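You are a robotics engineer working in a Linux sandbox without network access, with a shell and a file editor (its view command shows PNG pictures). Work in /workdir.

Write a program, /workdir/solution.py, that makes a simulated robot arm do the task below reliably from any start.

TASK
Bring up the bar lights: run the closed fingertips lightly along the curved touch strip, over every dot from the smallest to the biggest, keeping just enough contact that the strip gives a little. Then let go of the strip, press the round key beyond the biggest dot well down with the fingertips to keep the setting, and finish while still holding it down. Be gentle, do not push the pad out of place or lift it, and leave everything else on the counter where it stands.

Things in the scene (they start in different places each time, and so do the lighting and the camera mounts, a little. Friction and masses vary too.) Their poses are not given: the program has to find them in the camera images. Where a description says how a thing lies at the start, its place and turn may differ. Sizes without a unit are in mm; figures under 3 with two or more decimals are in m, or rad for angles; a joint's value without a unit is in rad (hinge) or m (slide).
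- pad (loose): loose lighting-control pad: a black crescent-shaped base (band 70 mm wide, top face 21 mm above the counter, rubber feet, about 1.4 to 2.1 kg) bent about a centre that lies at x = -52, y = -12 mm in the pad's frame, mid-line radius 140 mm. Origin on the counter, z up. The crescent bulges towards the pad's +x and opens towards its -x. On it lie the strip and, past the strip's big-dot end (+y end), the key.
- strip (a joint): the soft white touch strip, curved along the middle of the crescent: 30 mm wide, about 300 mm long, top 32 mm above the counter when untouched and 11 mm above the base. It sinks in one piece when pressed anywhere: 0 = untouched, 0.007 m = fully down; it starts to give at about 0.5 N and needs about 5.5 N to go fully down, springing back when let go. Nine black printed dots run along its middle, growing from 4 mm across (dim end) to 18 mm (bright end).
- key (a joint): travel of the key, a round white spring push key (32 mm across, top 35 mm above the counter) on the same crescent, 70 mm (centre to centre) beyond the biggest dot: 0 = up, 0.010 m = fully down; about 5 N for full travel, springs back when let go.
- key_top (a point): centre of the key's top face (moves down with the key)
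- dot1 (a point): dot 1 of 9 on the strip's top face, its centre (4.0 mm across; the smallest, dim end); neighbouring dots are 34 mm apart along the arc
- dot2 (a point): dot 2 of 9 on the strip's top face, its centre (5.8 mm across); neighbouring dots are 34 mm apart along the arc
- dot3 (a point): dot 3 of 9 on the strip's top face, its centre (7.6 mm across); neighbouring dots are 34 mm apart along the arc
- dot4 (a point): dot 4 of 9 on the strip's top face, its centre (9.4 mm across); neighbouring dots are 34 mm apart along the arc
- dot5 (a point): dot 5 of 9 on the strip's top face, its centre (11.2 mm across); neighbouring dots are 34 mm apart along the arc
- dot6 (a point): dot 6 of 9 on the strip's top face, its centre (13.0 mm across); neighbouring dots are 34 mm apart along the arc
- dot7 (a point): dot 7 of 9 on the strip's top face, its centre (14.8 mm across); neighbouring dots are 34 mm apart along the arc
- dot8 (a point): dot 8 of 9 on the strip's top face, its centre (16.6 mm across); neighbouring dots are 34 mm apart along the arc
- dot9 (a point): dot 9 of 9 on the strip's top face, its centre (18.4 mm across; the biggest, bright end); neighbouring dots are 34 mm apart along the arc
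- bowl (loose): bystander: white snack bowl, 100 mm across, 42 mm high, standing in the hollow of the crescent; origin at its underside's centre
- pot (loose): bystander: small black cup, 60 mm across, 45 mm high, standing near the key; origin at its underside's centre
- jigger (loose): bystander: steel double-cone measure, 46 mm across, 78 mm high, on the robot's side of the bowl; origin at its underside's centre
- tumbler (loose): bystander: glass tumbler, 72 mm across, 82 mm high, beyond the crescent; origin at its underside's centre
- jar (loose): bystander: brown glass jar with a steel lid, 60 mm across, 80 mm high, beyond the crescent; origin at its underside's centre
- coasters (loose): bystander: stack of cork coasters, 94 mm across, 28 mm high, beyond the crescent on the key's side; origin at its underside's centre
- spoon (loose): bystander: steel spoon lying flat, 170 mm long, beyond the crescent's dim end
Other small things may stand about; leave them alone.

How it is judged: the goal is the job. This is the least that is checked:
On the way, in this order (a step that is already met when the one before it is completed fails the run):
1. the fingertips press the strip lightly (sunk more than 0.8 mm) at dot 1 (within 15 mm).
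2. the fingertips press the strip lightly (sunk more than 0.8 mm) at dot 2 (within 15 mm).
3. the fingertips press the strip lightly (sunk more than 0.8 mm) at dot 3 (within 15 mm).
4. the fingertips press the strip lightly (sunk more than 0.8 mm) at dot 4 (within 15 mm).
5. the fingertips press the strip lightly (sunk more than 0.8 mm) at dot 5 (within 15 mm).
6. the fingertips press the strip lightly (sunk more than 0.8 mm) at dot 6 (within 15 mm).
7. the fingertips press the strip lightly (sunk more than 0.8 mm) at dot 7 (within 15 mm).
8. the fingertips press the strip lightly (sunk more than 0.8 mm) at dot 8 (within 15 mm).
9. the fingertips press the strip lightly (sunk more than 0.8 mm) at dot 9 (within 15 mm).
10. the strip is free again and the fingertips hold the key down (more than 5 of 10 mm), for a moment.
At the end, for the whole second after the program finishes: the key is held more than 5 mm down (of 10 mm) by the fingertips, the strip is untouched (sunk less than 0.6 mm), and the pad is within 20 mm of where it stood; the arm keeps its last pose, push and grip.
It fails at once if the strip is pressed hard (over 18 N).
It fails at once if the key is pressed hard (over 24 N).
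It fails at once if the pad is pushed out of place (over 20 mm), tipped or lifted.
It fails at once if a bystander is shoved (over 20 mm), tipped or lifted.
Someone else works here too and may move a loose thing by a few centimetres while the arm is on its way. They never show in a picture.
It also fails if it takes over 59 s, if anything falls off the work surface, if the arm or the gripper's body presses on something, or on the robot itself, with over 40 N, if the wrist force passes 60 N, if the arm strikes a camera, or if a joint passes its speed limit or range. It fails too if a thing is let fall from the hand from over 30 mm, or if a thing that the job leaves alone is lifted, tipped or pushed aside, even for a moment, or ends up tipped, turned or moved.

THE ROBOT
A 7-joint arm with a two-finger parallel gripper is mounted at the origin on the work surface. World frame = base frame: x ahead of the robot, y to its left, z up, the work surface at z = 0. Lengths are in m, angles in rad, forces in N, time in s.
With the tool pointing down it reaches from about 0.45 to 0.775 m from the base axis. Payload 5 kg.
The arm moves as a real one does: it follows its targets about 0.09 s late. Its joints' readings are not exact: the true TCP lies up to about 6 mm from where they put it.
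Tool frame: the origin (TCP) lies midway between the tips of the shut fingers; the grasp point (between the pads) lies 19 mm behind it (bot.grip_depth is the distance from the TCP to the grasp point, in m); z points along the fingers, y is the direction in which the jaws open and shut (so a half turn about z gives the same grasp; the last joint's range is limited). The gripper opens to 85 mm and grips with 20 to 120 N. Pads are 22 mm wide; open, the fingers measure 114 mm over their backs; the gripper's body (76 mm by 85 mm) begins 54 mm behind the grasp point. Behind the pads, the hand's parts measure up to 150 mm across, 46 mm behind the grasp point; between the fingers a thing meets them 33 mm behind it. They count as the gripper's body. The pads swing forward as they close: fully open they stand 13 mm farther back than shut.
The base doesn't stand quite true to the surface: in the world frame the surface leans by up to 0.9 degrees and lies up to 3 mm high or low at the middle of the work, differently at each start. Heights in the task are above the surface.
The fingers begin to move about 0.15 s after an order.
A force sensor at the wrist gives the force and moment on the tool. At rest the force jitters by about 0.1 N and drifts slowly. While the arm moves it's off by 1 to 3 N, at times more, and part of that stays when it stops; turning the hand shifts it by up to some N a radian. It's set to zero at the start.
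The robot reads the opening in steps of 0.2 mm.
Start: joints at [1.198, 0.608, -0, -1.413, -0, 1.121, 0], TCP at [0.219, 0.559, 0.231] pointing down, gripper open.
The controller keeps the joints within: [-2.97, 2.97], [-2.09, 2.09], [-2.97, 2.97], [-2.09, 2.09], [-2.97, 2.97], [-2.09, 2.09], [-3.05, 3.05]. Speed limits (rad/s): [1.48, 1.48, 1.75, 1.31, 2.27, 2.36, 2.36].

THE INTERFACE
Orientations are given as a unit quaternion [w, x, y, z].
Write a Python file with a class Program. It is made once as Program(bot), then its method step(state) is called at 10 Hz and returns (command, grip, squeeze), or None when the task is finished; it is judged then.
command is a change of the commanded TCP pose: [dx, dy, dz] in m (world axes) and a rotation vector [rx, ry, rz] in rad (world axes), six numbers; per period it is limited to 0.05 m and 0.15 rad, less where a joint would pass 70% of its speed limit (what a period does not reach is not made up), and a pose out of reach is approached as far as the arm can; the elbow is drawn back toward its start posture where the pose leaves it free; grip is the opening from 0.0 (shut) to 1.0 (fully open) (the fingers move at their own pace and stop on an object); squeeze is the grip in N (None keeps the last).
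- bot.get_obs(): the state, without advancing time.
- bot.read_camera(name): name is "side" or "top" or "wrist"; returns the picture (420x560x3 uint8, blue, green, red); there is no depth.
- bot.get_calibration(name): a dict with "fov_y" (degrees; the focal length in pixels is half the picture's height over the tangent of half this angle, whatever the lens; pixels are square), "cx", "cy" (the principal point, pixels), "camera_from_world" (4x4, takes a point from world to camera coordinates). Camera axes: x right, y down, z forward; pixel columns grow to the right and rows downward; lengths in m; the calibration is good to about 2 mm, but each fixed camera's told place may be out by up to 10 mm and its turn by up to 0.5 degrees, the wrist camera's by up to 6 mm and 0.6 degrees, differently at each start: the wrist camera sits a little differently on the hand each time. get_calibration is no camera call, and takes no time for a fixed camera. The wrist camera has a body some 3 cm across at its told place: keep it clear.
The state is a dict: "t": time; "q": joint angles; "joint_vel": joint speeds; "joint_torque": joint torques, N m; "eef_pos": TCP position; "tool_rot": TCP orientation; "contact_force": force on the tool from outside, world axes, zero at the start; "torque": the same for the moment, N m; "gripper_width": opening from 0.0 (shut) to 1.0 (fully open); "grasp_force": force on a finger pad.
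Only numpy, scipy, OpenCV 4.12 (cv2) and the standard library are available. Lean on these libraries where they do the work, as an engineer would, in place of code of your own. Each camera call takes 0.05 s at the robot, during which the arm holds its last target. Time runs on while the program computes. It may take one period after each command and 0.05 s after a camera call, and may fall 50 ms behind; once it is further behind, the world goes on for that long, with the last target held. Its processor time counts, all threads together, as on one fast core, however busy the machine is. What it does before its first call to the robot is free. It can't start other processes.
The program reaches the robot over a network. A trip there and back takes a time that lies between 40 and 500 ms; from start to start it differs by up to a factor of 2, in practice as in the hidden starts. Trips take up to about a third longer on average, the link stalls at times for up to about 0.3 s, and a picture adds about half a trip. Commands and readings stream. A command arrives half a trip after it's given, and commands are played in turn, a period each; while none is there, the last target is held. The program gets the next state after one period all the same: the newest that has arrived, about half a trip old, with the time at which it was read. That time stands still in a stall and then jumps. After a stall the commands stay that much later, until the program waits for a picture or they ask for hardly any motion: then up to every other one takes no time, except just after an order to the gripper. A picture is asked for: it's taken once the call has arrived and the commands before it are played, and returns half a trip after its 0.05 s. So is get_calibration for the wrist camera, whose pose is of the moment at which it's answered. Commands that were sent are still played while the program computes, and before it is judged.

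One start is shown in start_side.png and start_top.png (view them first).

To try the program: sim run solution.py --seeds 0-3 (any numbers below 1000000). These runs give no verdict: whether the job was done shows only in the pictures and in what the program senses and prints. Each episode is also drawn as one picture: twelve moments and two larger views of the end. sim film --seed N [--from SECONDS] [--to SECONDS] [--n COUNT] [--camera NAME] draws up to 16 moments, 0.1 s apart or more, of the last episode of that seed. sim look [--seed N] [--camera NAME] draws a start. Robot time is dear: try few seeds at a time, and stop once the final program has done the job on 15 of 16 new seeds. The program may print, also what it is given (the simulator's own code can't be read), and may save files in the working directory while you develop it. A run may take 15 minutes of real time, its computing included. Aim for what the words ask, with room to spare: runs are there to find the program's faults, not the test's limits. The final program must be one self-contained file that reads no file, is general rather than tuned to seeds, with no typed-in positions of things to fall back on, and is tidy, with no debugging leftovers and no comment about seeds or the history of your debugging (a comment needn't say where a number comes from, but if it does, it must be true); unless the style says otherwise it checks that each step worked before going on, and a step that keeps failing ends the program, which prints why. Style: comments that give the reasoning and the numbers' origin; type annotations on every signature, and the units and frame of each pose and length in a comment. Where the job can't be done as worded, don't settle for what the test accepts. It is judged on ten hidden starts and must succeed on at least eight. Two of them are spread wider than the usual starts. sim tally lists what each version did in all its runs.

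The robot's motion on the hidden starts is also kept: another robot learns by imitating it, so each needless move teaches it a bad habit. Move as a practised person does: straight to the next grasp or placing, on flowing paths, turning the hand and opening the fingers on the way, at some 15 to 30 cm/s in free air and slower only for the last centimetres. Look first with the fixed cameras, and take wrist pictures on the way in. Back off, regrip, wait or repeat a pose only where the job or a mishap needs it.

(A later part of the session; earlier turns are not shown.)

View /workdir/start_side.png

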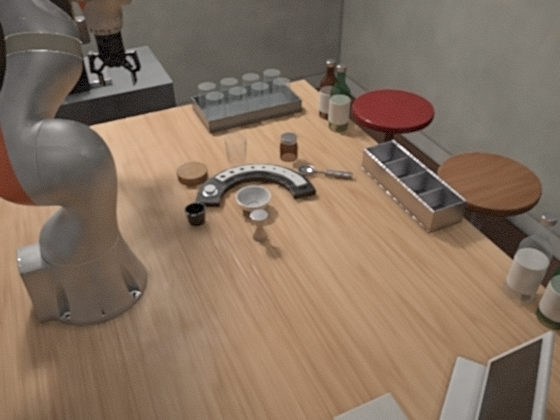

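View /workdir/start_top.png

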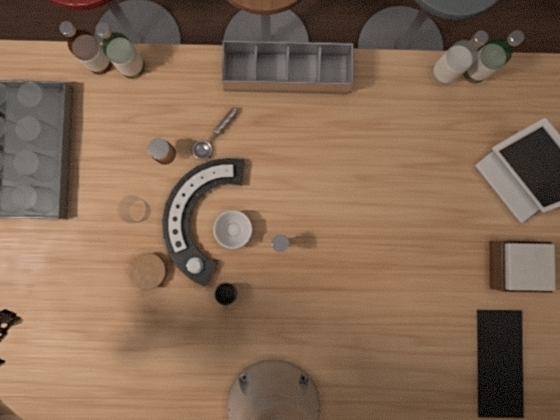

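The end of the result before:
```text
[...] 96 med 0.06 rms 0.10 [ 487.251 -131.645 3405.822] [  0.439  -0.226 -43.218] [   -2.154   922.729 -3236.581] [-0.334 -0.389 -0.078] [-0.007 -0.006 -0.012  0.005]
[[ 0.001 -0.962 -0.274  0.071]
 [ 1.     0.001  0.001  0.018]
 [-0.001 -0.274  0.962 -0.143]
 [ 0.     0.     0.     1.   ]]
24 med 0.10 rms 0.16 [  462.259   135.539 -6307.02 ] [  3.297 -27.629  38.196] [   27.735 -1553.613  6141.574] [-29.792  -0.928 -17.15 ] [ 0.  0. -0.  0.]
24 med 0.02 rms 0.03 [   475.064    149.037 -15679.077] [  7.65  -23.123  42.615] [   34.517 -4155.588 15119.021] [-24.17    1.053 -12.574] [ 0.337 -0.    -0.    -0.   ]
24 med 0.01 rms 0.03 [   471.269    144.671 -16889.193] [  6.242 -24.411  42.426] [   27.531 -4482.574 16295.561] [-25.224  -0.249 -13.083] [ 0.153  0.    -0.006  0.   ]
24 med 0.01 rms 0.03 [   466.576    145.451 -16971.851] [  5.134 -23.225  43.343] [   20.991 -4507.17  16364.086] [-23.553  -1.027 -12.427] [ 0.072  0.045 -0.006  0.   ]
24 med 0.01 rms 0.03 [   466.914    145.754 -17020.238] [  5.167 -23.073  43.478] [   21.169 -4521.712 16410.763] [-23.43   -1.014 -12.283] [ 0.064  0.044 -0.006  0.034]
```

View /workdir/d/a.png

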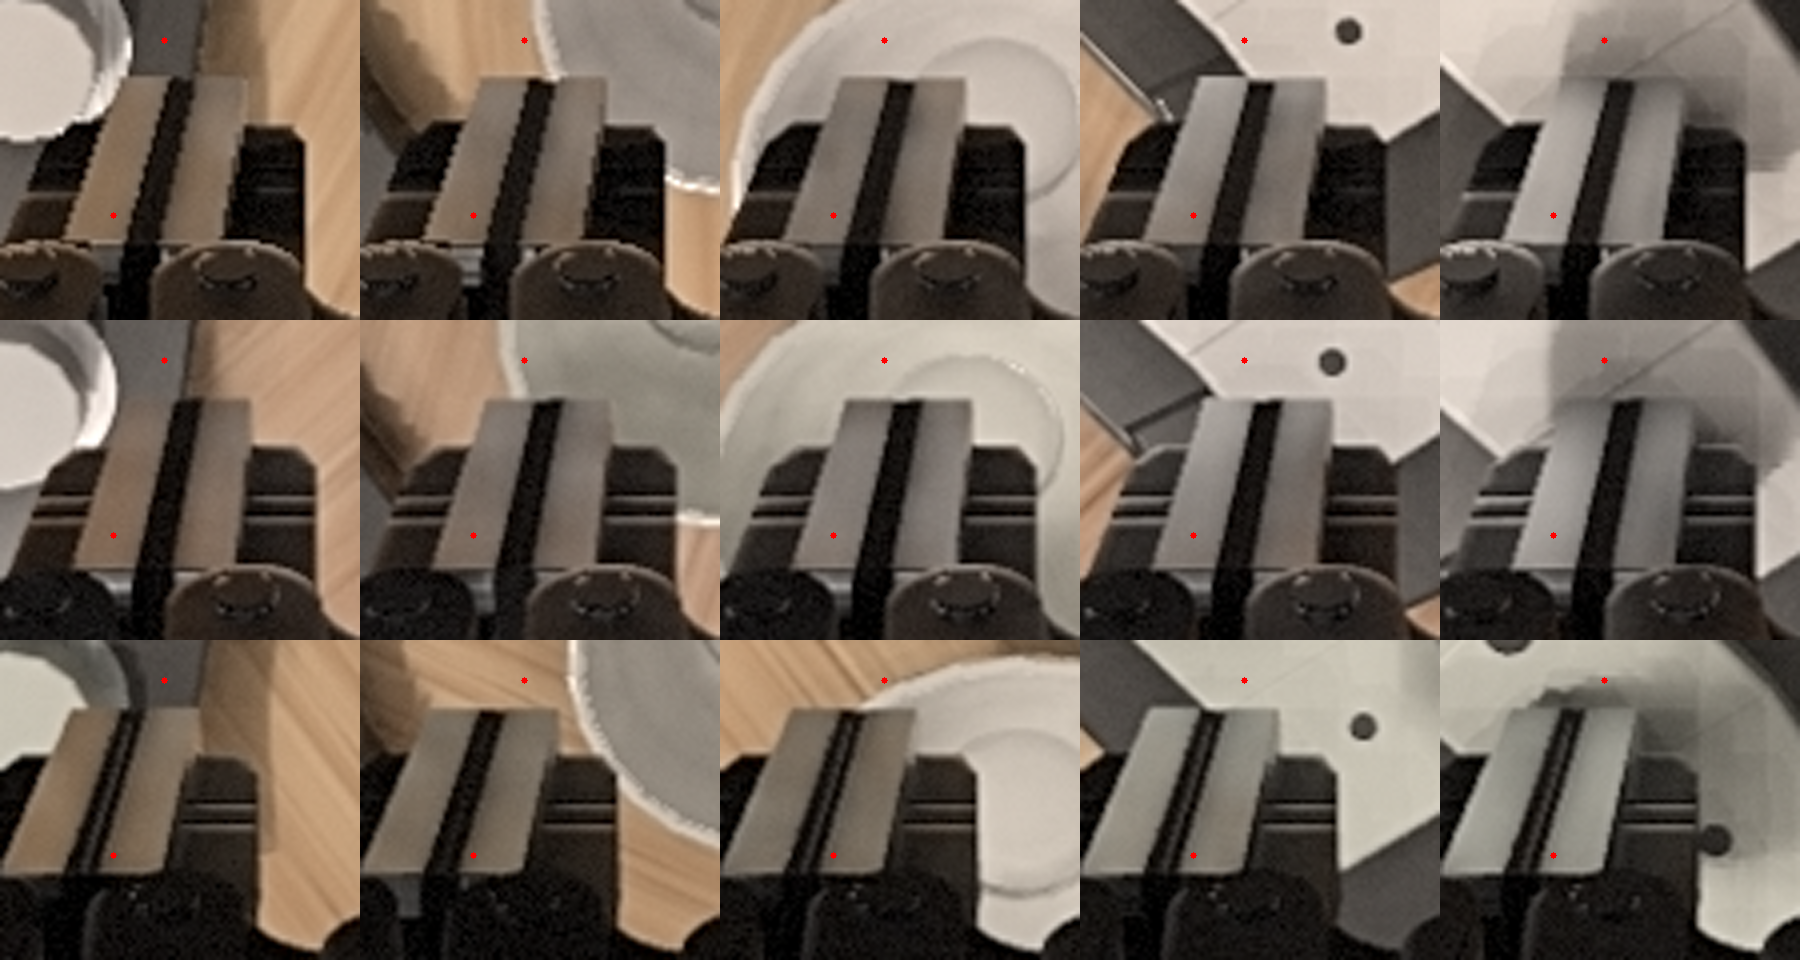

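```bash
cd /workdir; cat > solution.py <<'E'
"""Bring up the bar lights: stroke the curved touch strip, then hold the key down.

1. A fixed camera finds the pad, to within about 20 mm.
2. Two wrist pictures on the way in measure the printed dots. The hand turns and
   travels between them, so one fit gives the pad's pose, its lean and the error
   of the wrist camera's mount.
3. The shut fingertips feel for the strip at dot 1 and follow the arc to dot 9.
   The strip is a known spring, so the wrist force tells how far it has sunk.
4. They hop over to the key, press it and stay there.

Lengths are in m, angles in rad, forces in N, times in s. Frames:
  world: the robot's base frame; used wherever no other frame is named.
  arc:   origin at the crescent's centre, level with the untouched strip's top,
         x towards dot 5, z up. Bearings grow from dot 1 towards the key.
The hand's yaw is the world bearing of the tool's x axis (the wrist camera's side).
"""
from collections.abc import Generator
from typing import Any, NamedTuple

import cv2
import numpy as np
from scipy.interpolate import BPoly
from scipy.optimize import least_squares
from scipy.spatial.distance import cdist
from scipy.spatial.transform import Rotation

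Motion = Generator[np.ndarray, None, None]  # yields one six-number command a period
PERIOD = 0.1                                # s
UP = np.array([0.0, 0.0, 1.0])

# The pad (arc frame), from the task's description unless noted.
ARC_RADIUS = 0.140                          # m, the strip's mid-line
STRIP_HEIGHT = 0.032                        # m above the counter
DOT_PITCH = 0.0336                          # m; the stated 34 mm, as wrist pictures measure it
DOT_BEARINGS = (np.arange(9) - 4) * DOT_PITCH / ARC_RADIUS              # rad
DOT_SIZES = np.linspace(0.004, 0.0184, 9)                               # m across
KEY_BEARING = DOT_BEARINGS[-1] + 2 * np.arcsin(0.070 / 2 / ARC_RADIUS)  # rad; a 70 mm chord
KEY_RISE = 0.003                            # m, the key's top above the strip's
STRIP_PRELOAD = 0.5                         # N, where the strip starts to give
STRIP_STIFFNESS = (5.5 - 0.5) / 0.007       # N/m
KEY_STIFFNESS = 5.0 / 0.010                 # N/m

# Contact.
STROKE_DEPTH = 0.0028   # m; light (2.5 N), yet 2 mm more than the 0.8 mm that counts
TOUCH_FORCE = 1.1       # N; the strip 0.8 mm down, and over 3 times the noise in slow motion
KEY_DEPTH = 0.0085      # m; well down, but short of the hard stop at 10 mm
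HARD_FORCE = 8.0        # N; more than either spring gives, far below the 18 N and 24 N limits
HEIGHT_DOUBT = 0.007    # m; the wrist camera's 6 mm mount error, and 1 mm for the fit
FEEL_LEAD = 0.002       # m; the most the target runs ahead of the newest reading, in feeling

# Motion.
TRAVEL_SPEED = 0.28     # m/s in free air
STROKE_SPEED = 0.07     # m/s; leaves four force readings within 15 mm of each dot
PRESS_SPEED = 0.015     # m/s
ACCELERATION = 0.6      # m/s^2, mean over a ramp
TURN_SPEED = 0.8        # rad/s; half of what the controller allows the last joint
SURVEY_HEIGHT = 0.11    # m, TCP above the strip: all dots in view, 60 mm over the tumbler
HOVER_HEIGHT = 0.02     # m, TCP above the strip for the close look
# Radii (m) between which the hand stands upright. Low over the counter the elbow
# meets its stop at about 0.41 m; the stated outer reach is 0.775 m.
UPRIGHT_REACH = (0.425, 0.76)
WRIST_TO_TCP = 0.30     # m, worked out from the start pose
TIP_HALF_WIDTH = 0.011  # m, half a finger pad

# The mount error alone can part two wrist pictures by about 4 mm; more is a real move.
MOVED = 0.008           # m
TRIES = 3


class StepFailed(Exception):
    """A step's check did not pass; the message says why."""


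# ---------------------------------------------------------------- geometry

def on_arc(bearing: float | np.ndarray, radius: float = ARC_RADIUS) -> np.ndarray:
    """Points (m, arc frame) at these bearings (rad) and this radius (m)."""
    return radius * np.stack([np.cos(bearing), np.sin(bearing), np.zeros_like(bearing)], -1)


def wrapped(angle: float | np.ndarray) -> float | np.ndarray:
    """The same angle (rad) within half a turn of zero."""
    return (angle + np.pi) % (2 * np.pi) - np.pi


def bezier(*controls: np.ndarray) -> np.ndarray:
    """A finely sampled smooth path (m, world) from the first control point to the last."""
    return BPoly(np.array(controls)[:, None, :], [0, 1])(np.linspace(0, 1, 100))


class Pad(NamedTuple):
    """The arc frame's pose in the world."""
    centre: np.ndarray  # m, world
    lean: np.ndarray    # rad, about world x and y
    yaw: float          # rad, world bearing of dot 5 from the centre

    def point(self, bearing: float | np.ndarray, radius: float = ARC_RADIUS) -> np.ndarray:
        """Points (m, world) in the plane of the strip's top, from arc-frame polar places."""
        turn = Rotation.from_rotvec([*self.lean, 0.0]) * Rotation.from_rotvec(self.yaw * UP)
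        return self.centre + turn.apply(on_arc(bearing, radius))

    def height_of(self, position: np.ndarray) -> float:
        """Height (m) of a position (m, world) above the plane of the strip's top."""
        normal = Rotation.from_rotvec([*self.lean, 0.0]).apply(UP)
        return float((position - self.centre) @ normal)

    def shift_from(self, other: "Pad") -> float:
        """The farthest (m) that a dot lies, sideways, from its place in another pose."""
        shifts = self.point(DOT_BEARINGS) - other.point(DOT_BEARINGS)
        return float(np.linalg.norm(shifts[:, :2], axis=1).max())


class Camera:
    """A pinhole camera; the wrist lens fits one to about 0.1 pixel."""

    def __init__(self, calibration: dict[str, Any], rows: int) -> None:
        pose = np.asarray(calibration["camera_from_world"])
        self.rotation, self.translation = pose[:3, :3], pose[:3, 3]  # world to camera, m
        self.focal = rows / 2 / np.tan(np.radians(calibration["fov_y"]) / 2)  # pixels
        self.principal = np.array([calibration["cx"], calibration["cy"]])     # pixels

    def project(self, points: np.ndarray, error: np.ndarray | None = None) -> np.ndarray:
        """Pixels of points (m, world).

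        error corrects the told calibration: a shift (3, m) and a turn (3, rad) in
        camera axes, and the focal length's relative error.
        """
        local, focal = points @ self.rotation.T + self.translation, self.focal
        if error is not None:
            local = Rotation.from_rotvec(error[3:6]).apply(local - error[:3])
            focal = focal * (1 + error[6])
        return local[..., :2] / local[..., 2:] * focal + self.principal

    def at_strip_level(self, pixels: np.ndarray) -> np.ndarray:
        """Where (x, y in m, world) the rays of these pixels reach the strip's stated height."""
        rays = np.c_[(pixels - self.principal) / self.focal, np.ones(len(pixels))] @ self.rotation
        eye = -self.translation @ self.rotation
        return (eye + rays * (STRIP_HEIGHT - eye[2]) / rays[:, 2:])[:, :2]


class View(NamedTuple):
    """The dots recognised in one wrist picture."""
    camera: Camera
    dots: np.ndarray    # indices, 0 for dot 1
    pixels: np.ndarray  # their centres
    rough: Pad          # the level pose that they suggest


# ---------------------------------------------------------------- vision

GRID = 0.004        # m a cell in the fixed cameras' plan view; about 1.5 top-camera pixels
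PATTERN_CELLS = 44  # a pattern's half width: it covers the base's 175 mm outer radius


def pad_pattern(yaw: float) -> np.ndarray:
    """Plan-view filter for a pad at this yaw (rad): mean of white parts less mean of black."""
    span = slice(-PATTERN_CELLS, PATTERN_CELLS + 1)
    x, y = np.mgrid[span, span] * GRID                     # m from the centre, world axes
    across = np.abs(np.hypot(x, y) - ARC_RADIUS)           # m from the mid-line
    along = wrapped(np.arctan2(y, x) - yaw) * ARC_RADIUS   # m of arc from dot 5
    key = on_arc(yaw + KEY_BEARING)
    white = (across < 0.015) & (np.abs(along) < 0.15)
    white |= np.hypot(x - key[0], y - key[1]) < 0.016
    # The base is drawn a little small, to keep off its blurred edge.
    black = (across < 0.031) & (along > -0.17) & (along < KEY_BEARING * ARC_RADIUS + 0.03) & ~white
    return (white / white.sum() - black / black.sum()).astype(np.float32)


def match_pad(picture: np.ndarray, camera: Camera,
              patterns: dict[float, np.ndarray]) -> tuple[float, Pad]:
    """The most pad-like place in a fixed camera's picture, and its log contrast."""
    x, y = np.mgrid[0.0:1.0:GRID, -0.7:0.7:GRID]  # m, world: the counter ahead of the robot
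    pixels = camera.project(np.dstack([x, y, np.full_like(x, STRIP_HEIGHT)])).astype(np.float32)
    # The weakest colour channel sets white off from wood. The logarithm cancels the
    # lighting; its offset keeps the noise in black things from counting.
    whiteness = cv2.GaussianBlur(picture.min(axis=2), (0, 0), 0.7)
    plan = cv2.remap(whiteness, pixels, None, cv2.INTER_LINEAR, borderMode=cv2.BORDER_REPLICATE)
    plan = np.log(plan.astype(np.float32) + 30)
    matches = []
    for yaw, pattern in patterns.items():
        _, contrast, _, corner = cv2.minMaxLoc(cv2.matchTemplate(plan, pattern, cv2.TM_CCORR))
        cell = corner[1] + PATTERN_CELLS, corner[0] + PATTERN_CELLS
        centre = np.array([x[cell], y[cell], STRIP_HEIGHT])
        matches.append((contrast, Pad(centre, np.zeros(2), yaw)))
    return matches[np.argmax([contrast for contrast, _ in matches])]


def find_spots(picture: np.ndarray) -> np.ndarray:
    """Dark round spots wholly ringed by something brighter: rows of column, row, area (pixels)."""
    grey = cv2.GaussianBlur(cv2.cvtColor(picture, cv2.COLOR_BGR2GRAY), (0, 0), 0.7)
    settings = cv2.SimpleBlobDetector_Params()
    # Shade and glare can put a dot at nearly any grey level.
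    settings.minThreshold, settings.maxThreshold, settings.thresholdStep = 20, 250, 10
    settings.minArea, settings.maxArea = 5, 2500  # dot 1 from afar to dot 9 from close by
    settings.minConvexity, settings.minInertiaRatio = 0.9, 0.4
    spots = []
    for blob in cv2.SimpleBlobDetector_create(settings).detect(grey):
        reach = 0.62 * blob.size + 2  # pixels: the radius, with room for slant and blur
        half = int(reach) + 2
        patch = cv2.getRectSubPix(grey, (2 * half + 1,) * 2, blob.pt, patchType=cv2.CV_32F)
        distance = np.hypot(*np.mgrid[-half:half + 1, -half:half + 1])
        ring = patch[np.abs(distance - reach) < 1]
        bright, dark = np.median(ring), np.median(patch[distance <= blob.size / 4])
        if dark > 0.92 * bright or ring.min() < (bright + dark) / 2:
            continue  # too faint, or cut by a finger or the picture's edge
        # A soft threshold about half contrast gives the outline to a fraction of a pixel.
        cover = np.clip(2 * (bright - patch) / (bright - dark) - 0.5, 0, 1) * (distance < reach)
        moments = cv2.moments(cover)
        spots.append([blob.pt[0] - half + moments["m10"] / moments["m00"],
                      blob.pt[1] - half + moments["m01"] / moments["m00"], moments["m00"]])
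    return np.reshape(spots, (-1, 3))


def recognise_dots(picture: np.ndarray, camera: Camera) -> View | None:
    """Number the dots in a wrist picture; None if fewer than three agree.

    Each pair of spots one pitch apart is tried as each pair of neighbouring dots.
    Places alone would fit as well one dot further along the arc, so the sizes decide.
    """
    spots = find_spots(picture)
    pixels = spots[:, :2]
    places = camera.at_strip_level(pixels)  # m, world
    pixel_sides = [camera.at_strip_level(pixels + side) - places for side in np.eye(2)]
    areas = spots[:, 2] * np.abs(np.linalg.det(np.stack(pixel_sides, axis=1)))  # m^2
    sizes = 2 * np.sqrt(areas / np.pi)      # m across
    # As complex numbers, a turn and a scaling of the plane are one product.
    seen, model = places @ [1, 1j], ARC_RADIUS * np.exp(1j * DOT_BEARINGS)
    best, best_score = None, 2.0            # a dot scores 1 at most
    for a, b in np.argwhere(np.abs(cdist(places, places) / DOT_PITCH - 1) < 0.12):
        for first in range(len(model) - 1):
            turn = (seen[b] - seen[a]) / (model[first + 1] - model[first])
            centre = seen[a] - turn * model[first]
            gaps = np.abs((centre + turn * model)[:, None] - seen)
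            nearest = gaps.argmin(axis=1)
            misfit = (sizes[nearest] / abs(turn) - DOT_SIZES) / (DOT_SIZES[1] - DOT_SIZES[0])
            dots = np.flatnonzero((gaps.min(axis=1) < DOT_PITCH / 6) & (np.abs(misfit) < 0.6))
            score = np.sum(1 - misfit[dots] ** 2)
            if score > best_score:
                rough = Pad(np.array([centre.real, centre.imag, STRIP_HEIGHT]),
                            np.zeros(2), float(np.angle(turn)))
                best, best_score = View(camera, dots, pixels[nearest[dots]], rough), score
    return best


def fit_pad(views: list[View], lean: np.ndarray | None = None,
            error: np.ndarray | None = None) -> tuple[Pad, np.ndarray]:
    """The pad's pose and the wrist camera's error (see Camera.project) that explain the views.

    Given the lean (rad) and error of an earlier fit, it finds only place and yaw anew.
    """
    rough = views[-1].rough
    # Unknowns: centre (m), yaw, lean (rad), camera error. What the views leave open stays
    # near its expected value; the spreads are about half the task's stated bounds, 0.5%
    # for the focal length, and 1 where nothing is expected.
    expected = np.r_[rough.centre, rough.yaw, np.zeros(9)]
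    spread = np.r_[1, 1, 0.004, 1, [0.008] * 2, [0.003] * 3, [0.005] * 3, 0.005]
    count = len(expected)
    if error is not None:
        expected[4:], spread[2], count = np.r_[lean, error], 1, 4

    def unpack(deviations: np.ndarray) -> tuple[Pad, np.ndarray]:
        values = expected.copy()
        values[:count] += deviations * spread[:count]
        return Pad(values[:3], values[4:6], values[3]), values[6:]

    def residuals(deviations: np.ndarray) -> np.ndarray:
        pad, camera_error = unpack(deviations)
        misses = [view.camera.project(pad.point(DOT_BEARINGS[view.dots]), camera_error)
                  - view.pixels for view in views]
        return np.r_[np.concatenate(misses).ravel() / 0.2, deviations]  # dots good to 0.2 pixel

    return unpack(least_squares(residuals, np.zeros(count), method="lm", ftol=1e-4).x)


# ---------------------------------------------------------------- the job

class Program:
    """Runs the job as a generator that gives one command a period."""

    def __init__(self, bot: Any) -> None:
        self.bot = bot
        self.patterns = {yaw: pad_pattern(yaw) for yaw in np.radians(np.arange(-180, 180, 4))}
        self.state: dict[str, Any] = bot.get_obs()
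        # Commands are increments, so the commanded pose (m and rad, world) is kept here.
        self.target = np.array(self.state["eef_pos"], dtype=float)
        self.attitude = Rotation.from_quat(self.state["tool_rot"], scalar_first=True)
        tool_x = self.attitude.apply([1.0, 0.0, 0.0])
        self.yaw = float(np.arctan2(tool_x[1], tool_x[0]))
        self.pad: Pad | None = None
        self.views: list[View] = []      # taken since the pad last moved
        self.camera_error = np.zeros(7)  # see Camera.project
        self.force_zero = 0.0            # N, the upward reading in free air
        self.felt_top = 0.0              # m, the strip's top as felt, above its top as seen
        self.job = self.run()

    def step(self, state: dict[str, Any]) -> tuple[np.ndarray, float, float] | None:
        """The next command; the fingers shut on the way in and stay shut, at a modest 40 N."""
        self.state = state
        command = next(self.job, None)
        return None if command is None else (command, 0.0, 40.0)

    def run(self) -> Motion:
        """Take the stages in turn; one that keeps failing ends the program."""
        for stage in (self.find_pad, self.stroke_strip, self.press_key):
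            for attempt in range(TRIES):
                try:
                    yield from stage(attempt)
                    break
                except StepFailed as failure:
                    print(f"Try {attempt + 1} of {TRIES} failed: {failure}.")
                    yield from self.back_off()
            else:
                print("Giving up: the job is not done.")
                return

    # ---- moving

    def command(self, position: np.ndarray, yaw: float) -> np.ndarray:
        """The increment that takes the target to this position (m, world) and yaw (rad)."""
        # Outside the upright reach the hand leans just enough to keep the wrist inside it.
        radius = np.hypot(*position[:2])
        lean = Rotation.from_rotvec(self.lean_at(position) * np.cross(position, UP) / radius)
        attitude = lean * Rotation.from_euler("xz", [np.pi, yaw])
        increment = np.r_[position - self.target, (attitude * self.attitude.inv()).as_rotvec()]
        self.target, self.attitude, self.yaw = position, attitude, yaw
        return increment

    @staticmethod
    def lean_at(position: np.ndarray) -> float:
        """How far (rad) the fingers point outwards from the base with the TCP here (m, world)."""
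        radius = np.hypot(*position[:2])
        return float(np.arcsin((radius - np.clip(radius, *UPRIGHT_REACH)) / WRIST_TO_TCP))

    def tip_drop(self, position: np.ndarray) -> float:
        """How far (m) the fingertips' lowest edge hangs below a TCP here (m, world)."""
        return TIP_HALF_WIDTH * abs(np.sin(self.lean_at(position)))

    @staticmethod
    def paced(path: np.ndarray, speed: float, turn: float = 0.0) -> tuple[np.ndarray, np.ndarray]:
        """One point (m, world) a period along a path, eased in and out, and the share done at each.

        speed (m/s) is the most it reaches; it allows time for a turn (rad) of the hand.
        """
        run = np.r_[0, np.cumsum(np.linalg.norm(np.diff(path, axis=0), axis=1))]  # m
        cruise = max(run[-1] / speed, abs(turn) / TURN_SPEED,
                     np.sqrt(run[-1] / ACCELERATION), PERIOD)                     # s
        ramp = max(run[-1] / cruise / ACCELERATION, 2 * PERIOD)                   # s
        times = (np.arange(np.ceil((cruise + ramp) / PERIOD)) + 0.5) * PERIOD
        pace = np.sin(np.pi / 2 * np.minimum(np.minimum(times, times[::-1]) / ramp, 1)) ** 2
        shares = np.cumsum(pace) / pace.sum()
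        return np.column_stack([np.interp(shares * run[-1], run, axis) for axis in path.T]), shares

    def move(self, *controls: np.ndarray, turn: float = 0.0) -> Motion:
        """Go through free air along a curve (control points in m, world), turning (rad) meanwhile."""
        start_yaw = self.yaw
        for point, share in zip(*self.paced(bezier(self.target, *controls), TRAVEL_SPEED, turn)):
            yield self.command(point, start_yaw + share * turn)

    def back_off(self) -> Motion:
        """After a failed check, rise straight up from the pad, if the hand is down there."""
        if self.pad is not None:
            rise = 2 * HOVER_HEIGHT - self.pad.height_of(self.target)  # m
            if rise > 0:
                yield from self.move(self.target + rise * UP)

    # ---- sensing

    def photograph(self, name: str) -> tuple[np.ndarray, Camera]:
        """A picture and its camera. Time passes, so the state is read afresh."""
        picture = self.bot.read_camera(name)
        camera = Camera(self.bot.get_calibration(name), len(picture))
        self.state = self.bot.get_obs()
        return picture, camera

    def look(self) -> Generator[np.ndarray, None, bool]:
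        """Refine the pad's pose with a wrist picture; False if it shows no row of dots."""
        yield np.zeros(6)  # the arm trails its target by about a period
        view = recognise_dots(*self.photograph("wrist"))
        if view is None:
            return False
        if self.views:
            now, _ = fit_pad([view], self.pad.lean, self.camera_error)
            if now.shift_from(self.pad) > MOVED:
                print(f"The pad was moved by {now.shift_from(self.pad) * 1000:.0f} mm.")
                self.views.clear()
        self.views.append(view)
        self.pad, self.camera_error = fit_pad(self.views)
        return True

    def push(self) -> float:
        """The force (N) with which the fingertips press down; a hard contact fails the step."""
        force = self.state["contact_force"][2] - self.force_zero
        if force > HARD_FORCE:
            raise StepFailed(f"the fingertips met something hard ({force:.1f} N)")
        return float(force)

    def top_by_feel(self) -> float:
        """What the newest reading makes felt_top (m): the fingertips' height plus the sinking."""
        tcp = np.asarray(self.state["eef_pos"])
        sunk = (self.push() - STRIP_PRELOAD) / STRIP_STIFFNESS
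        return self.pad.height_of(tcp) - self.tip_drop(tcp) + sunk

    def pressing(self, point: np.ndarray, depth: float) -> np.ndarray:
        """The TCP (m, world) for fingertips a depth (m) below a point seen on the pad (m, world)."""
        return point + (self.felt_top + self.tip_drop(point) - depth) * UP

    # ---- stage 1: the pad

    def find_pad(self, attempt: int) -> Motion:
        """Find the pad from above, or failing that from the side."""
        if attempt:
            yield np.zeros(6)
        # The pad's contrast measures about 0.7 from above and 0.5 from the side.
        for name, least_contrast in (("top", 0.4), ("side", 0.3)):
            contrast, pad = match_pad(*self.photograph(name), self.patterns)
            if contrast > least_contrast:
                self.pad = pad
                return
        raise StepFailed("neither fixed camera shows the pad")

    def survey(self) -> Generator[np.ndarray, None, bool]:
        """Pass over the crescent's hollow and look at all the dots; False if they don't show."""
        goal = self.pad.point(-0.3, radius=0.06) + SURVEY_HEIGHT * UP
        # The picture takes in every dot with the hand within a dot's bearing of dot 5's.
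        to_middle = wrapped(self.pad.yaw - self.yaw)
        turn = np.clip(0.0, to_middle + DOT_BEARINGS[3], to_middle + DOT_BEARINGS[5])
        # A straight line can cut too near the base, so its middle is bowed out as needed.
        middle = (self.target + goal) / 2
        radius = np.hypot(*middle[:2])
        bow = max(0.0, min(np.hypot(*goal[:2]), UPRIGHT_REACH[0] + 0.05) - radius)  # m
        yield from self.move(middle + 2 * bow * np.r_[middle[:2], 0] / radius, goal, turn=turn)
        return (yield from self.look())

    # ---- stage 2: the strip

    def stroke_strip(self, attempt: int) -> Motion:
        """Come in over dot 1, touch down and stroke to dot 9."""
        yield from self.survey()  # if this look fails, the close one can still do alone
        # A new try looks from higher up: it sees more, and any glare falls elsewhere.
        yield from self.hover_over_first_dot(HOVER_HEIGHT * (1 + 2 * attempt))
        yield from self.touch_down()
        yield from self.follow_arc()

    def hover_over_first_dot(self, height: float) -> Motion:
        """Stop a height (m) above dot 1 and check it; follow if someone has moved the pad."""
        # The hand keeps one yaw from here on, as turning shifts the force reading. With that
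        # of dot 4 it has the strip in view, and its narrow side towards the jar and tumbler.
        turn = wrapped(self.pad.yaw + DOT_BEARINGS[3] - self.yaw)
        for _ in range(TRIES):
            goal = self.pad.point(DOT_BEARINGS[0]) + height * UP
            above = np.r_[goal[:2], (goal[2] + self.target[2]) / 2]  # keeps it over the bowl
            yield from self.move(above, goal, turn=turn)
            if not (yield from self.look()):
                raise StepFailed("the wrist camera does not show the dots")
            if np.linalg.norm((self.pad.point(DOT_BEARINGS[0]) - goal)[:2]) < MOVED:
                return
            turn = 0.0
        raise StepFailed("the pad does not stay in one place")

    def touch_down(self) -> Motion:
        """Lower the fingertips onto dot 1 until the strip gives."""
        # The hand is at rest in free air here, which is when the sensor reads best.
        self.force_zero = self.state["contact_force"][2]
        self.felt_top = 0.0
        dot = self.pad.point(DOT_BEARINGS[0])
        floor = self.pressing(dot, HEIGHT_DOUBT + STROKE_DEPTH)[2]  # m, world z
        yield from self.move(self.pressing(dot, -HEIGHT_DOUBT))
        tops: dict[float, float] = {}  # by time of reading, as a stalled link repeats itself
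        deadline = self.state["t"] + 6.0  # s; about twice the longest search
        while len(tops) < 3:  # three readings in a row are no noise
            if self.push() > TOUCH_FORCE:
                tops[self.state["t"]] = self.top_by_feel()
                self.felt_top = float(np.mean(list(tops.values())))
                z = self.pressing(dot, STROKE_DEPTH)[2]
            else:
                # Readings come late. Keeping the target close below the newest one
                # bounds the overshoot, however long the link takes.
                tops.clear()
                z = min(self.target[2], self.state["eef_pos"][2] - FEEL_LEAD)
            if self.target[2] < floor or self.state["t"] > deadline:
                raise StepFailed("the strip is not felt at dot 1")
            drop = np.clip(z - self.target[2], -FEEL_LEAD / 3, FEEL_LEAD / 3)  # evens the pace
            yield self.command(self.target + drop * UP, self.yaw)

    def follow_arc(self) -> Motion:
        """Slide from dot 1 to dot 9 at a light depth, and check that every dot was pressed."""
        dots = self.pad.point(DOT_BEARINGS)
        arc = self.pad.point(np.linspace(DOT_BEARINGS[0], DOT_BEARINGS[-1], 100))
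        first_top = self.felt_top
        readings: dict[float, np.ndarray] = {}  # by time: TCP x, y (m, world) and force (N)
        for point, share in zip(*self.paced(arc, STROKE_SPEED)):
            if self.state["t"] not in readings:
                readings[self.state["t"]] = np.r_[self.state["eef_pos"][:2], self.push()]
                # The seen lean sets the height and the force only trims it: averaged over
                # about six readings, and by no more than that lean can be out (the camera's
                # 0.6 degrees make 2.5 mm at dot 9), so a drifting sensor cannot take over.
                trim = self.felt_top + (self.top_by_feel() - self.felt_top) / 6 - first_top
                most = 0.0005 + 0.002 * share  # m
                self.felt_top = first_top + float(np.clip(trim, -most, most))
            yield self.command(self.pressing(point, STROKE_DEPTH), self.yaw)

        # The hand stops here anyway: a last picture shows whether the pad has stayed put.
        view = recognise_dots(*self.photograph("wrist"))
        readings[self.state["t"]] = np.r_[self.state["eef_pos"][:2], self.push()]
        if view is not None:
            now, _ = fit_pad([view], self.pad.lean, self.camera_error)
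            if now.shift_from(self.pad) > MOVED:
                raise StepFailed("the pad is not where the stroke was aimed")
            print(f"The strip is seen {-self.pad.height_of(now.centre) * 1000:.1f} mm down at "
                  f"dot 9, the pad {now.shift_from(self.pad) * 1000:.1f} mm from its place.")

        track = np.array(list(readings.values()))
        forces = []
        for number, gaps in enumerate(cdist(dots[:, :2], track[:, :2]), start=1):
            forces.append(np.median(track[np.argsort(gaps)[:3], 2]))
            # A stalled link can hide the readings for most of a pitch.
            if forces[-1] < TOUCH_FORCE or gaps.min() > DOT_PITCH:
                raise StepFailed(f"the strip was not pressed at dot {number}")
        print(f"Stroked all nine dots with {min(forces):.1f} to {max(forces):.1f} N.")

    # ---- stage 3: the key

    def press_key(self, attempt: int) -> Motion:
        """Let go of the strip, hop to the key, press it and check that it pushes back."""
        if attempt and not (yield from self.survey()):
            raise StepFailed("the wrist camera does not show the dots")
        key = self.pad.point(KEY_BEARING) + KEY_RISE * UP
        # The stroke has given the height to about 1 mm, so the hop can end 3 mm over the key.
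        over = self.pressing(key, -0.003)
        yield from self.move(self.target + 0.03 * UP, over + 0.025 * UP, over)
        points, _ = self.paced(bezier(over, self.pressing(key, KEY_DEPTH)), PRESS_SPEED)
        for point in points:
            self.push()  # stops at a hard contact
            yield self.command(point, self.yaw)

        forces: dict[float, float] = {}  # N by time of reading, once the hand has arrived
        deadline = self.state["t"] + 2.0  # s; several times the link's delay
        while len(forces) < 3:
            force = self.push()
            if np.linalg.norm(self.state["eef_pos"] - self.target) < 0.001:
                forces[self.state["t"]] = force
            elif self.state["t"] > deadline:
                raise StepFailed("the hand does not reach the key")
            yield np.zeros(6)
        force = float(np.median(list(forces.values())))
        if force < KEY_STIFFNESS * 0.006:  # 1 mm more than the 5 mm that count
            raise StepFailed(f"the key pushes back with only {force:.1f} N")
        print(f"Holding the key down with {force:.1f} N.")
E
cat > dbg_tail.py <<'E'

import pickle as _pk, time as _tm
_P=Program
class Program(_P):
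    def __init__(s,bot):
        super().__init__(bot); s.log=[]; s.pics=[]; s.pads=[]
    def photograph(s,n):
        r=super().photograph(n); s.pics.append((n,r[0],dict(r[1].__dict__),s.state)); return r
    def step(s,st):
        t=_tm.process_time(); r=super().step(st); t=_tm.process_time()-t
        g=s.job; names=[]
        while g is not None and hasattr(g,'gi_code'): names.append(g.gi_code.co_name); g=g.gi_yieldfrom
        s.log.append(('/'.join(names[1:]),st,s.target.copy(),s.felt_top,s.force_zero))
        if s.pad is not None and (not s.pads or s.pads[-1][0] is not s.pad.centre):
            s.pads.append((*s.pad,s.camera_error))
            print('t %.1f cpu %.2f'%(st['t'],t),(s.pad.centre*1000).round(1),np.degrees(s.pad.lean).round(2),round(np.degrees(s.pad.yaw),1),(s.camera_error*1000).round(1),[len(v.dots) for v in s.views])
        if r is None:
            s.photograph('wrist')
            f='d/r_%d_%d.pkl'%(s.pad.centre[0]*1e4,s.pad.centre[1]*1e4); print(f)
            a=[l[3]*1000 for l in s.log if 'follow' in l[0]]
            print('felt',np.round(a[::5],1),'zero',round(s.force_zero,2))
            _pk.dump((s.log,s.pics,s.pads),open(f,'wb'))
        return r
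E
cat solution.py dbg_tail.py > dbg.py
cat > off.py <<'E'
import pickle,glob,time,numpy as np
from solution import *
np.set_printoptions(precision=2,suppress=True,linewidth=170)
for f in sorted(glob.glob('d/q_*.pkl')):
    log,pics,pad=pickle.load(open(f,'rb')); V={}
    for k,(tag,n,img,c,st) in enumerate(pics):
        if n!='wrist': continue
        t=time.process_time(); v=recognise_dots(img,Camera(c,420)); V[k]=v
        print(k,tag,None if v is None else (v.dots,v.rough.centre*1000,round(np.degrees(v.rough.yaw),1)),round(time.process_time()-t,3))
    for ks in ([3,5,7,9,11,12,13],[5,11],[4,10],[7,11],[9,11],[11],[9]):
        t=time.process_time(); p,e=fit_pad([V[k] for k in ks]); 
        st=pics[11][4]; tip=st['eef_pos']+Rotation.from_quat(st['tool_rot'],scalar_first=True).apply([.011,0,0])
        print(ks,p.point(DOT_BEARINGS[0])*1000,p.point(KEY_BEARING)*1000,np.degrees(p.lean),e*1000,V[11].camera.project(tip,e),round(time.process_time()-t,3), 1000*p.height_of(fit_pad([V[14]],p.lean,e)[0].centre) if V[14] else '')
E
python3 off.py
```

```text
1  None 0.017
2 m0 (array([0, 1, 2, 3, 4, 5, 6, 7, 8]), array([ 426.2 , -109.62,   32.  ]), np.float64(-64.7)) 0.027
3 m0 (array([0, 1, 2, 3, 4, 5, 6, 7, 8]), array([ 426.19, -109.14,   32.  ]), np.float64(-64.2)) 0.025
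4 m1 (array([0, 1, 2, 3, 4, 5, 6, 7, 8]), array([ 423.18, -114.41,   32.  ]), np.float64(-63.0)) 0.026
5 m1 (array([0, 1, 2, 3, 4, 5, 6, 7, 8]), array([ 426.52, -112.2 ,   32.  ]), np.float64(-64.3)) 0.026
6 m2 (array([0, 1, 2, 3, 4, 5, 6, 7, 8]), array([ 426.47, -107.28,   32.  ]), np.float64(-64.8)) 0.025
7 m2 (array([0, 1, 2, 3, 4, 5, 6, 7, 8]), array([ 427.11, -108.36,   32.  ]), np.float64(-64.5)) 0.025
8 m3 (array([0, 1, 2, 3, 4, 5, 6, 7, 8]), array([ 426.44, -111.94,   32.  ]), np.float64(-63.3)) 0.026
9 m3 (array([0, 1, 2, 3, 4, 5, 6, 7, 8]), array([ 426.49, -109.89,   32.  ]), np.float64(-64.3)) 0.026
10 m4 (array([0, 1, 2, 3, 4]), array([ 422.47, -116.87,   32.  ]), np.float64(-64.2)) 0.019
11 m4 (array([0, 1, 2, 3, 4]), array([ 427.2 , -111.51,   32.  ]), np.float64(-64.3)) 0.023
12 air (array([4, 5, 6, 7]), array([ 426.42, -108.47,   32.  ]), np.float64(-64.3)) 0.024
13 air (array([0, 1, 2, 3, 4]), array([ 426.95, -111.74,   32.  ]), np.float64(-64.3)) 0.024
14 down (array([1, 2, 3]), array([ 425.13, -121.19,   32.  ]), np.float64(-64.3)) 0.02
[3, 5, 7, 9, 11, 12, 13] [ 362.05 -233.26   31.31] [561.13 -62.6   33.95] [ 0.43 -0.39] [-1.66 -1.64 -0.07 -3.28  4.64  9.08 -5.77] [240.87 248.93] 0.02 -7.264692766331258
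[5, 11] [ 360.85 -234.39   30.47] [561.19 -65.2   32.82] [ 0.49 -0.26] [ 0.13 -2.81 -0.9  -0.64  4.11  0.88  1.87] [236.93 251.05] 0.005 -6.931087293118303
[4, 10] [ 355.32 -232.93   29.16] [552.65 -60.29  33.95] [2.14 0.48] [ 1.23  0.1   0.74 10.17 14.32  5.08  4.25] [237.38 240.9 ] 0.007 -3.7993554494335977
[7, 11] [ 362.56 -230.28   30.72] [562.61 -60.73  32.05] [ 0.25 -0.17] [-3.62  0.5  -0.18 -2.91  2.09  2.2   0.88] [244.55 244.48] 0.007 -6.932487724939124
[9, 11] [ 360.06 -231.95   30.98] [559.14 -61.28  33.5 ] [ 0.31 -0.45] [-0.   -0.03  0.1  -2.09  6.47  9.22 -2.22] [237.59 245.01] 0.005 -7.101242530252491
[11] [ 359.03 -232.06   31.16] [559.29 -62.76  31.23] [0.06 0.03] [ 0.    0.11 -0.4  -0.3   0.15  0.04 -0.11] [235.8 244.4] 0.003 -7.0086141361822385
[9] [ 357.64 -231.87   31.35] [557.96 -62.64  32.09] [ 0.23 -0.02] [ 0.    0.02 -0.07 -1.33 -0.76 -0.22  0.37] [235.37 245.1 ] 0.004 -7.760466100311379
1  None 0.016
2 m0 (array([0, 1, 2, 3, 4, 5, 6, 7, 8]), array([ 482.27, -133.51,   32.  ]), np.float64(-43.6)) 0.024
3 m0 (array([0, 1, 2, 3, 4, 5, 6, 7, 8]), array([ 482.31, -132.07,   32.  ]), np.float64(-43.3)) 0.024
4 m1 (array([0, 1, 2, 3, 4, 5, 6, 7, 8]), array([ 480.5 , -135.88,   32.  ]), np.float64(-42.1)) 0.026
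5 m1 (array([0, 1, 2, 3, 4, 5, 6, 7, 8]), array([ 482.69, -132.73,   32.  ]), np.float64(-43.3)) 0.026
6 m2 (array([0, 1, 2, 3, 4, 5, 6, 7, 8]), array([ 483.96, -127.83,   32.  ]), np.float64(-43.8)) 0.025
7 m2 (array([0, 1, 2, 3, 4, 5, 6, 7, 8]), array([ 484.32, -128.57,   32.  ]), np.float64(-43.3)) 0.024
8 m3 (array([0, 1, 2, 3, 4, 5, 6, 7, 8]), array([ 483.62, -132.7 ,   32.  ]), np.float64(-42.3)) 0.026
9 m3 (array([0, 1, 2, 3, 4, 5, 6, 7, 8]), array([ 482.79, -130.78,   32.  ]), np.float64(-43.3)) 0.027
10 m4 (array([0, 1, 2, 3, 4]), array([ 481.04, -132.55,   32.  ]), np.float64(-43.1)) 0.022
11 m4 (array([0, 1, 2, 3]), array([ 483.28, -125.6 ,   32.  ]), np.float64(-43.1)) 0.021
12 air (array([4, 5, 6, 7]), array([ 478.29, -132.86,   32.  ]), np.float64(-43.1)) 0.024
13 air (array([0, 1, 2, 3]), array([ 483.43, -125.67,   32.  ]), np.float64(-43.2)) 0.022
14 down (array([1, 2, 3]), array([ 483.94, -134.24,   32.  ]), np.float64(-42.9)) 0.022
[3, 5, 7, 9, 11, 12, 13] [ 467.36 -270.27   36.19] [593.44 -40.34  38.25] [ 0.37 -0.26] [-4.18 -0.79  2.79 -5.59 -7.19 -1.24 -8.  ] [242.35 248.97] 0.022 -7.7802203189989925
[5, 11] [ 466.76 -271.34   35.54] [593.41 -41.73  37.37] [ 0.39 -0.13] [-2.43 -2.45  1.94  1.2  -5.14 -3.58 -1.1 ] [239.11 250.54] 0.008 -7.202553548355314
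[4, 10] [ 461.08 -271.96   34.18] [583.88 -40.29  38.44] [1.63 1.09] [-1.4   0.88  3.63 10.32  3.76  0.24  1.9 ] [239.2 240. ] 0.006 -4.232330594385813
[7, 11] [ 467.91 -270.7    35.55] [593.95 -40.75  37.23] [ 0.18 -0.43] [-3.46 -1.69  1.94 -5.29 -3.49 -0.13 -2.03] [241.9  250.92] 0.006 -7.181435824760689
[9, 11] [ 464.16 -272.44   35.48] [589.89 -42.33  37.57] [ 0.37 -0.28] [-0.   -0.69  2.41 -2.96 -5.58  0.38 -2.36] [233.04 247.89] 0.006 -7.220527883070015
[11] [ 464.27 -271.57   35.94] [590.04 -41.46  36.16] [-0.05 -0.19] [-0.   -0.6   2.11  0.2  -1.35 -0.39  0.9 ] [234.55 246.62] 0.003 -7.007889070777285
[9] [ 463.77 -271.62   34.56] [589.95 -41.75  37.33] [ 0.5  -0.35] [-0.   -0.6   2.1  -1.41 -3.97 -1.13  1.78] [233.6  247.28] 0.003 -6.5557771864687835
1  None 0.017
2 m0 (array([0, 1, 2, 3, 4, 5, 6, 7, 8]), array([463.6 , 191.98,  32.  ]), np.float64(54.8)) 0.024
3 m0 (array([0, 1, 2, 3, 4, 5, 6, 7, 8]), array([462.64, 194.19,  32.  ]), np.float64(54.8)) 0.023
4 m1 (array([0, 1, 2, 3, 4, 5, 6, 7, 8]), array([466.15, 189.91,  32.  ]), np.float64(56.2)) 0.024
5 m1 (array([0, 1, 2, 3, 4, 5, 6, 7, 8]), array([462.96, 191.66,  32.  ]), np.float64(55.0)) 0.02
6 m2 (array([0, 1, 2, 3, 4, 5, 6, 7, 8]), array([461.54, 196.5 ,  32.  ]), np.float64(54.3)) 0.02
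7 m2 (array([0, 1, 2, 3, 4, 5, 6, 7, 8]), array([462.25, 196.47,  32.  ]), np.float64(55.0)) 0.022
8 m3 (array([0, 1, 2, 3, 4, 5, 6, 7, 8]), array([464.11, 195.16,  32.  ]), np.float64(56.1)) 0.024
9 m3 (array([0, 1, 2, 3, 4, 5, 6, 7, 8]), array([461.99, 194.23,  32.  ]), np.float64(55.0)) 0.023
10 m4 (array([0, 1, 2, 3, 4]), array([465.59, 192.59,  32.  ]), np.float64(55.0)) 0.022
11 m4 (array([0, 1, 2, 3, 4]), array([458.14, 193.07,  32.  ]), np.float64(55.1)) 0.022
12 air (array([4, 5, 6, 7]), array([464.45, 189.41,  32.  ]), np.float64(55.6)) 0.023
13 air (array([0, 1, 2, 3, 4]), array([458.15, 193.18,  32.  ]), np.float64(55.1)) 0.022
14 down (array([1, 2, 3]), array([466.36, 196.16,  32.  ]), np.float64(55.1)) 0.022
[3, 5, 7, 9, 11, 12, 13] [606.02 194.9   34.24] [360.16 286.11  36.41] [-0.07  0.53] [ 1.19 -0.59  1.9  -3.85 -6.87  0.96 -4.79] [230.05 247.69] 0.022 -6.454001619246537
[5, 11] [606.56 194.3   34.19] [360.78 285.75  35.62] [-0.09  0.37] [ 2.28 -1.26  1.45  0.68 -5.15  0.19 -1.1 ] [228.16 247.69] 0.006 -6.2840002447099375
[4, 10] [608.39 188.94  32.3 ] [361.15 276.22  36.96] [-1.41  1.58] [ 3.85  1.84  2.99 10.01  6.57  5.2   3.41] [227.87 237.48] 0.006 -3.0162413701673887
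[7, 11] [605.24 195.63  34.32] [359.73 287.78  35.35] [0.11 0.2 ] [ 0.63 -0.92  1.38 -3.02 -4.69 -1.81 -2.81] [232.3  248.22] 0.006 -6.331572718164605
[9, 11] [605.01 195.32  33.92] [359.16 286.59  34.91] [0.01 0.23] [-0.   -0.38  1.34 -4.47 -7.51  0.67  0.14] [232.51 247.52] 0.006 -6.213220660926536
[11] [603.73 195.24  34.09] [358.22 287.37  35.27] [0.21 0.2 ] [-0.   -0.4   1.39 -0.21 -2.31 -0.66  0.68] [234.42 246.1 ] 0.003 -6.3065979966820676
[9] [603.36 195.    33.42] [357.76 286.9   35.35] [0.15 0.39] [-0.   -0.37  1.29 -1.11 -2.73 -0.78  1.13] [234.27 246.35] 0.003 -5.678214298248487
```

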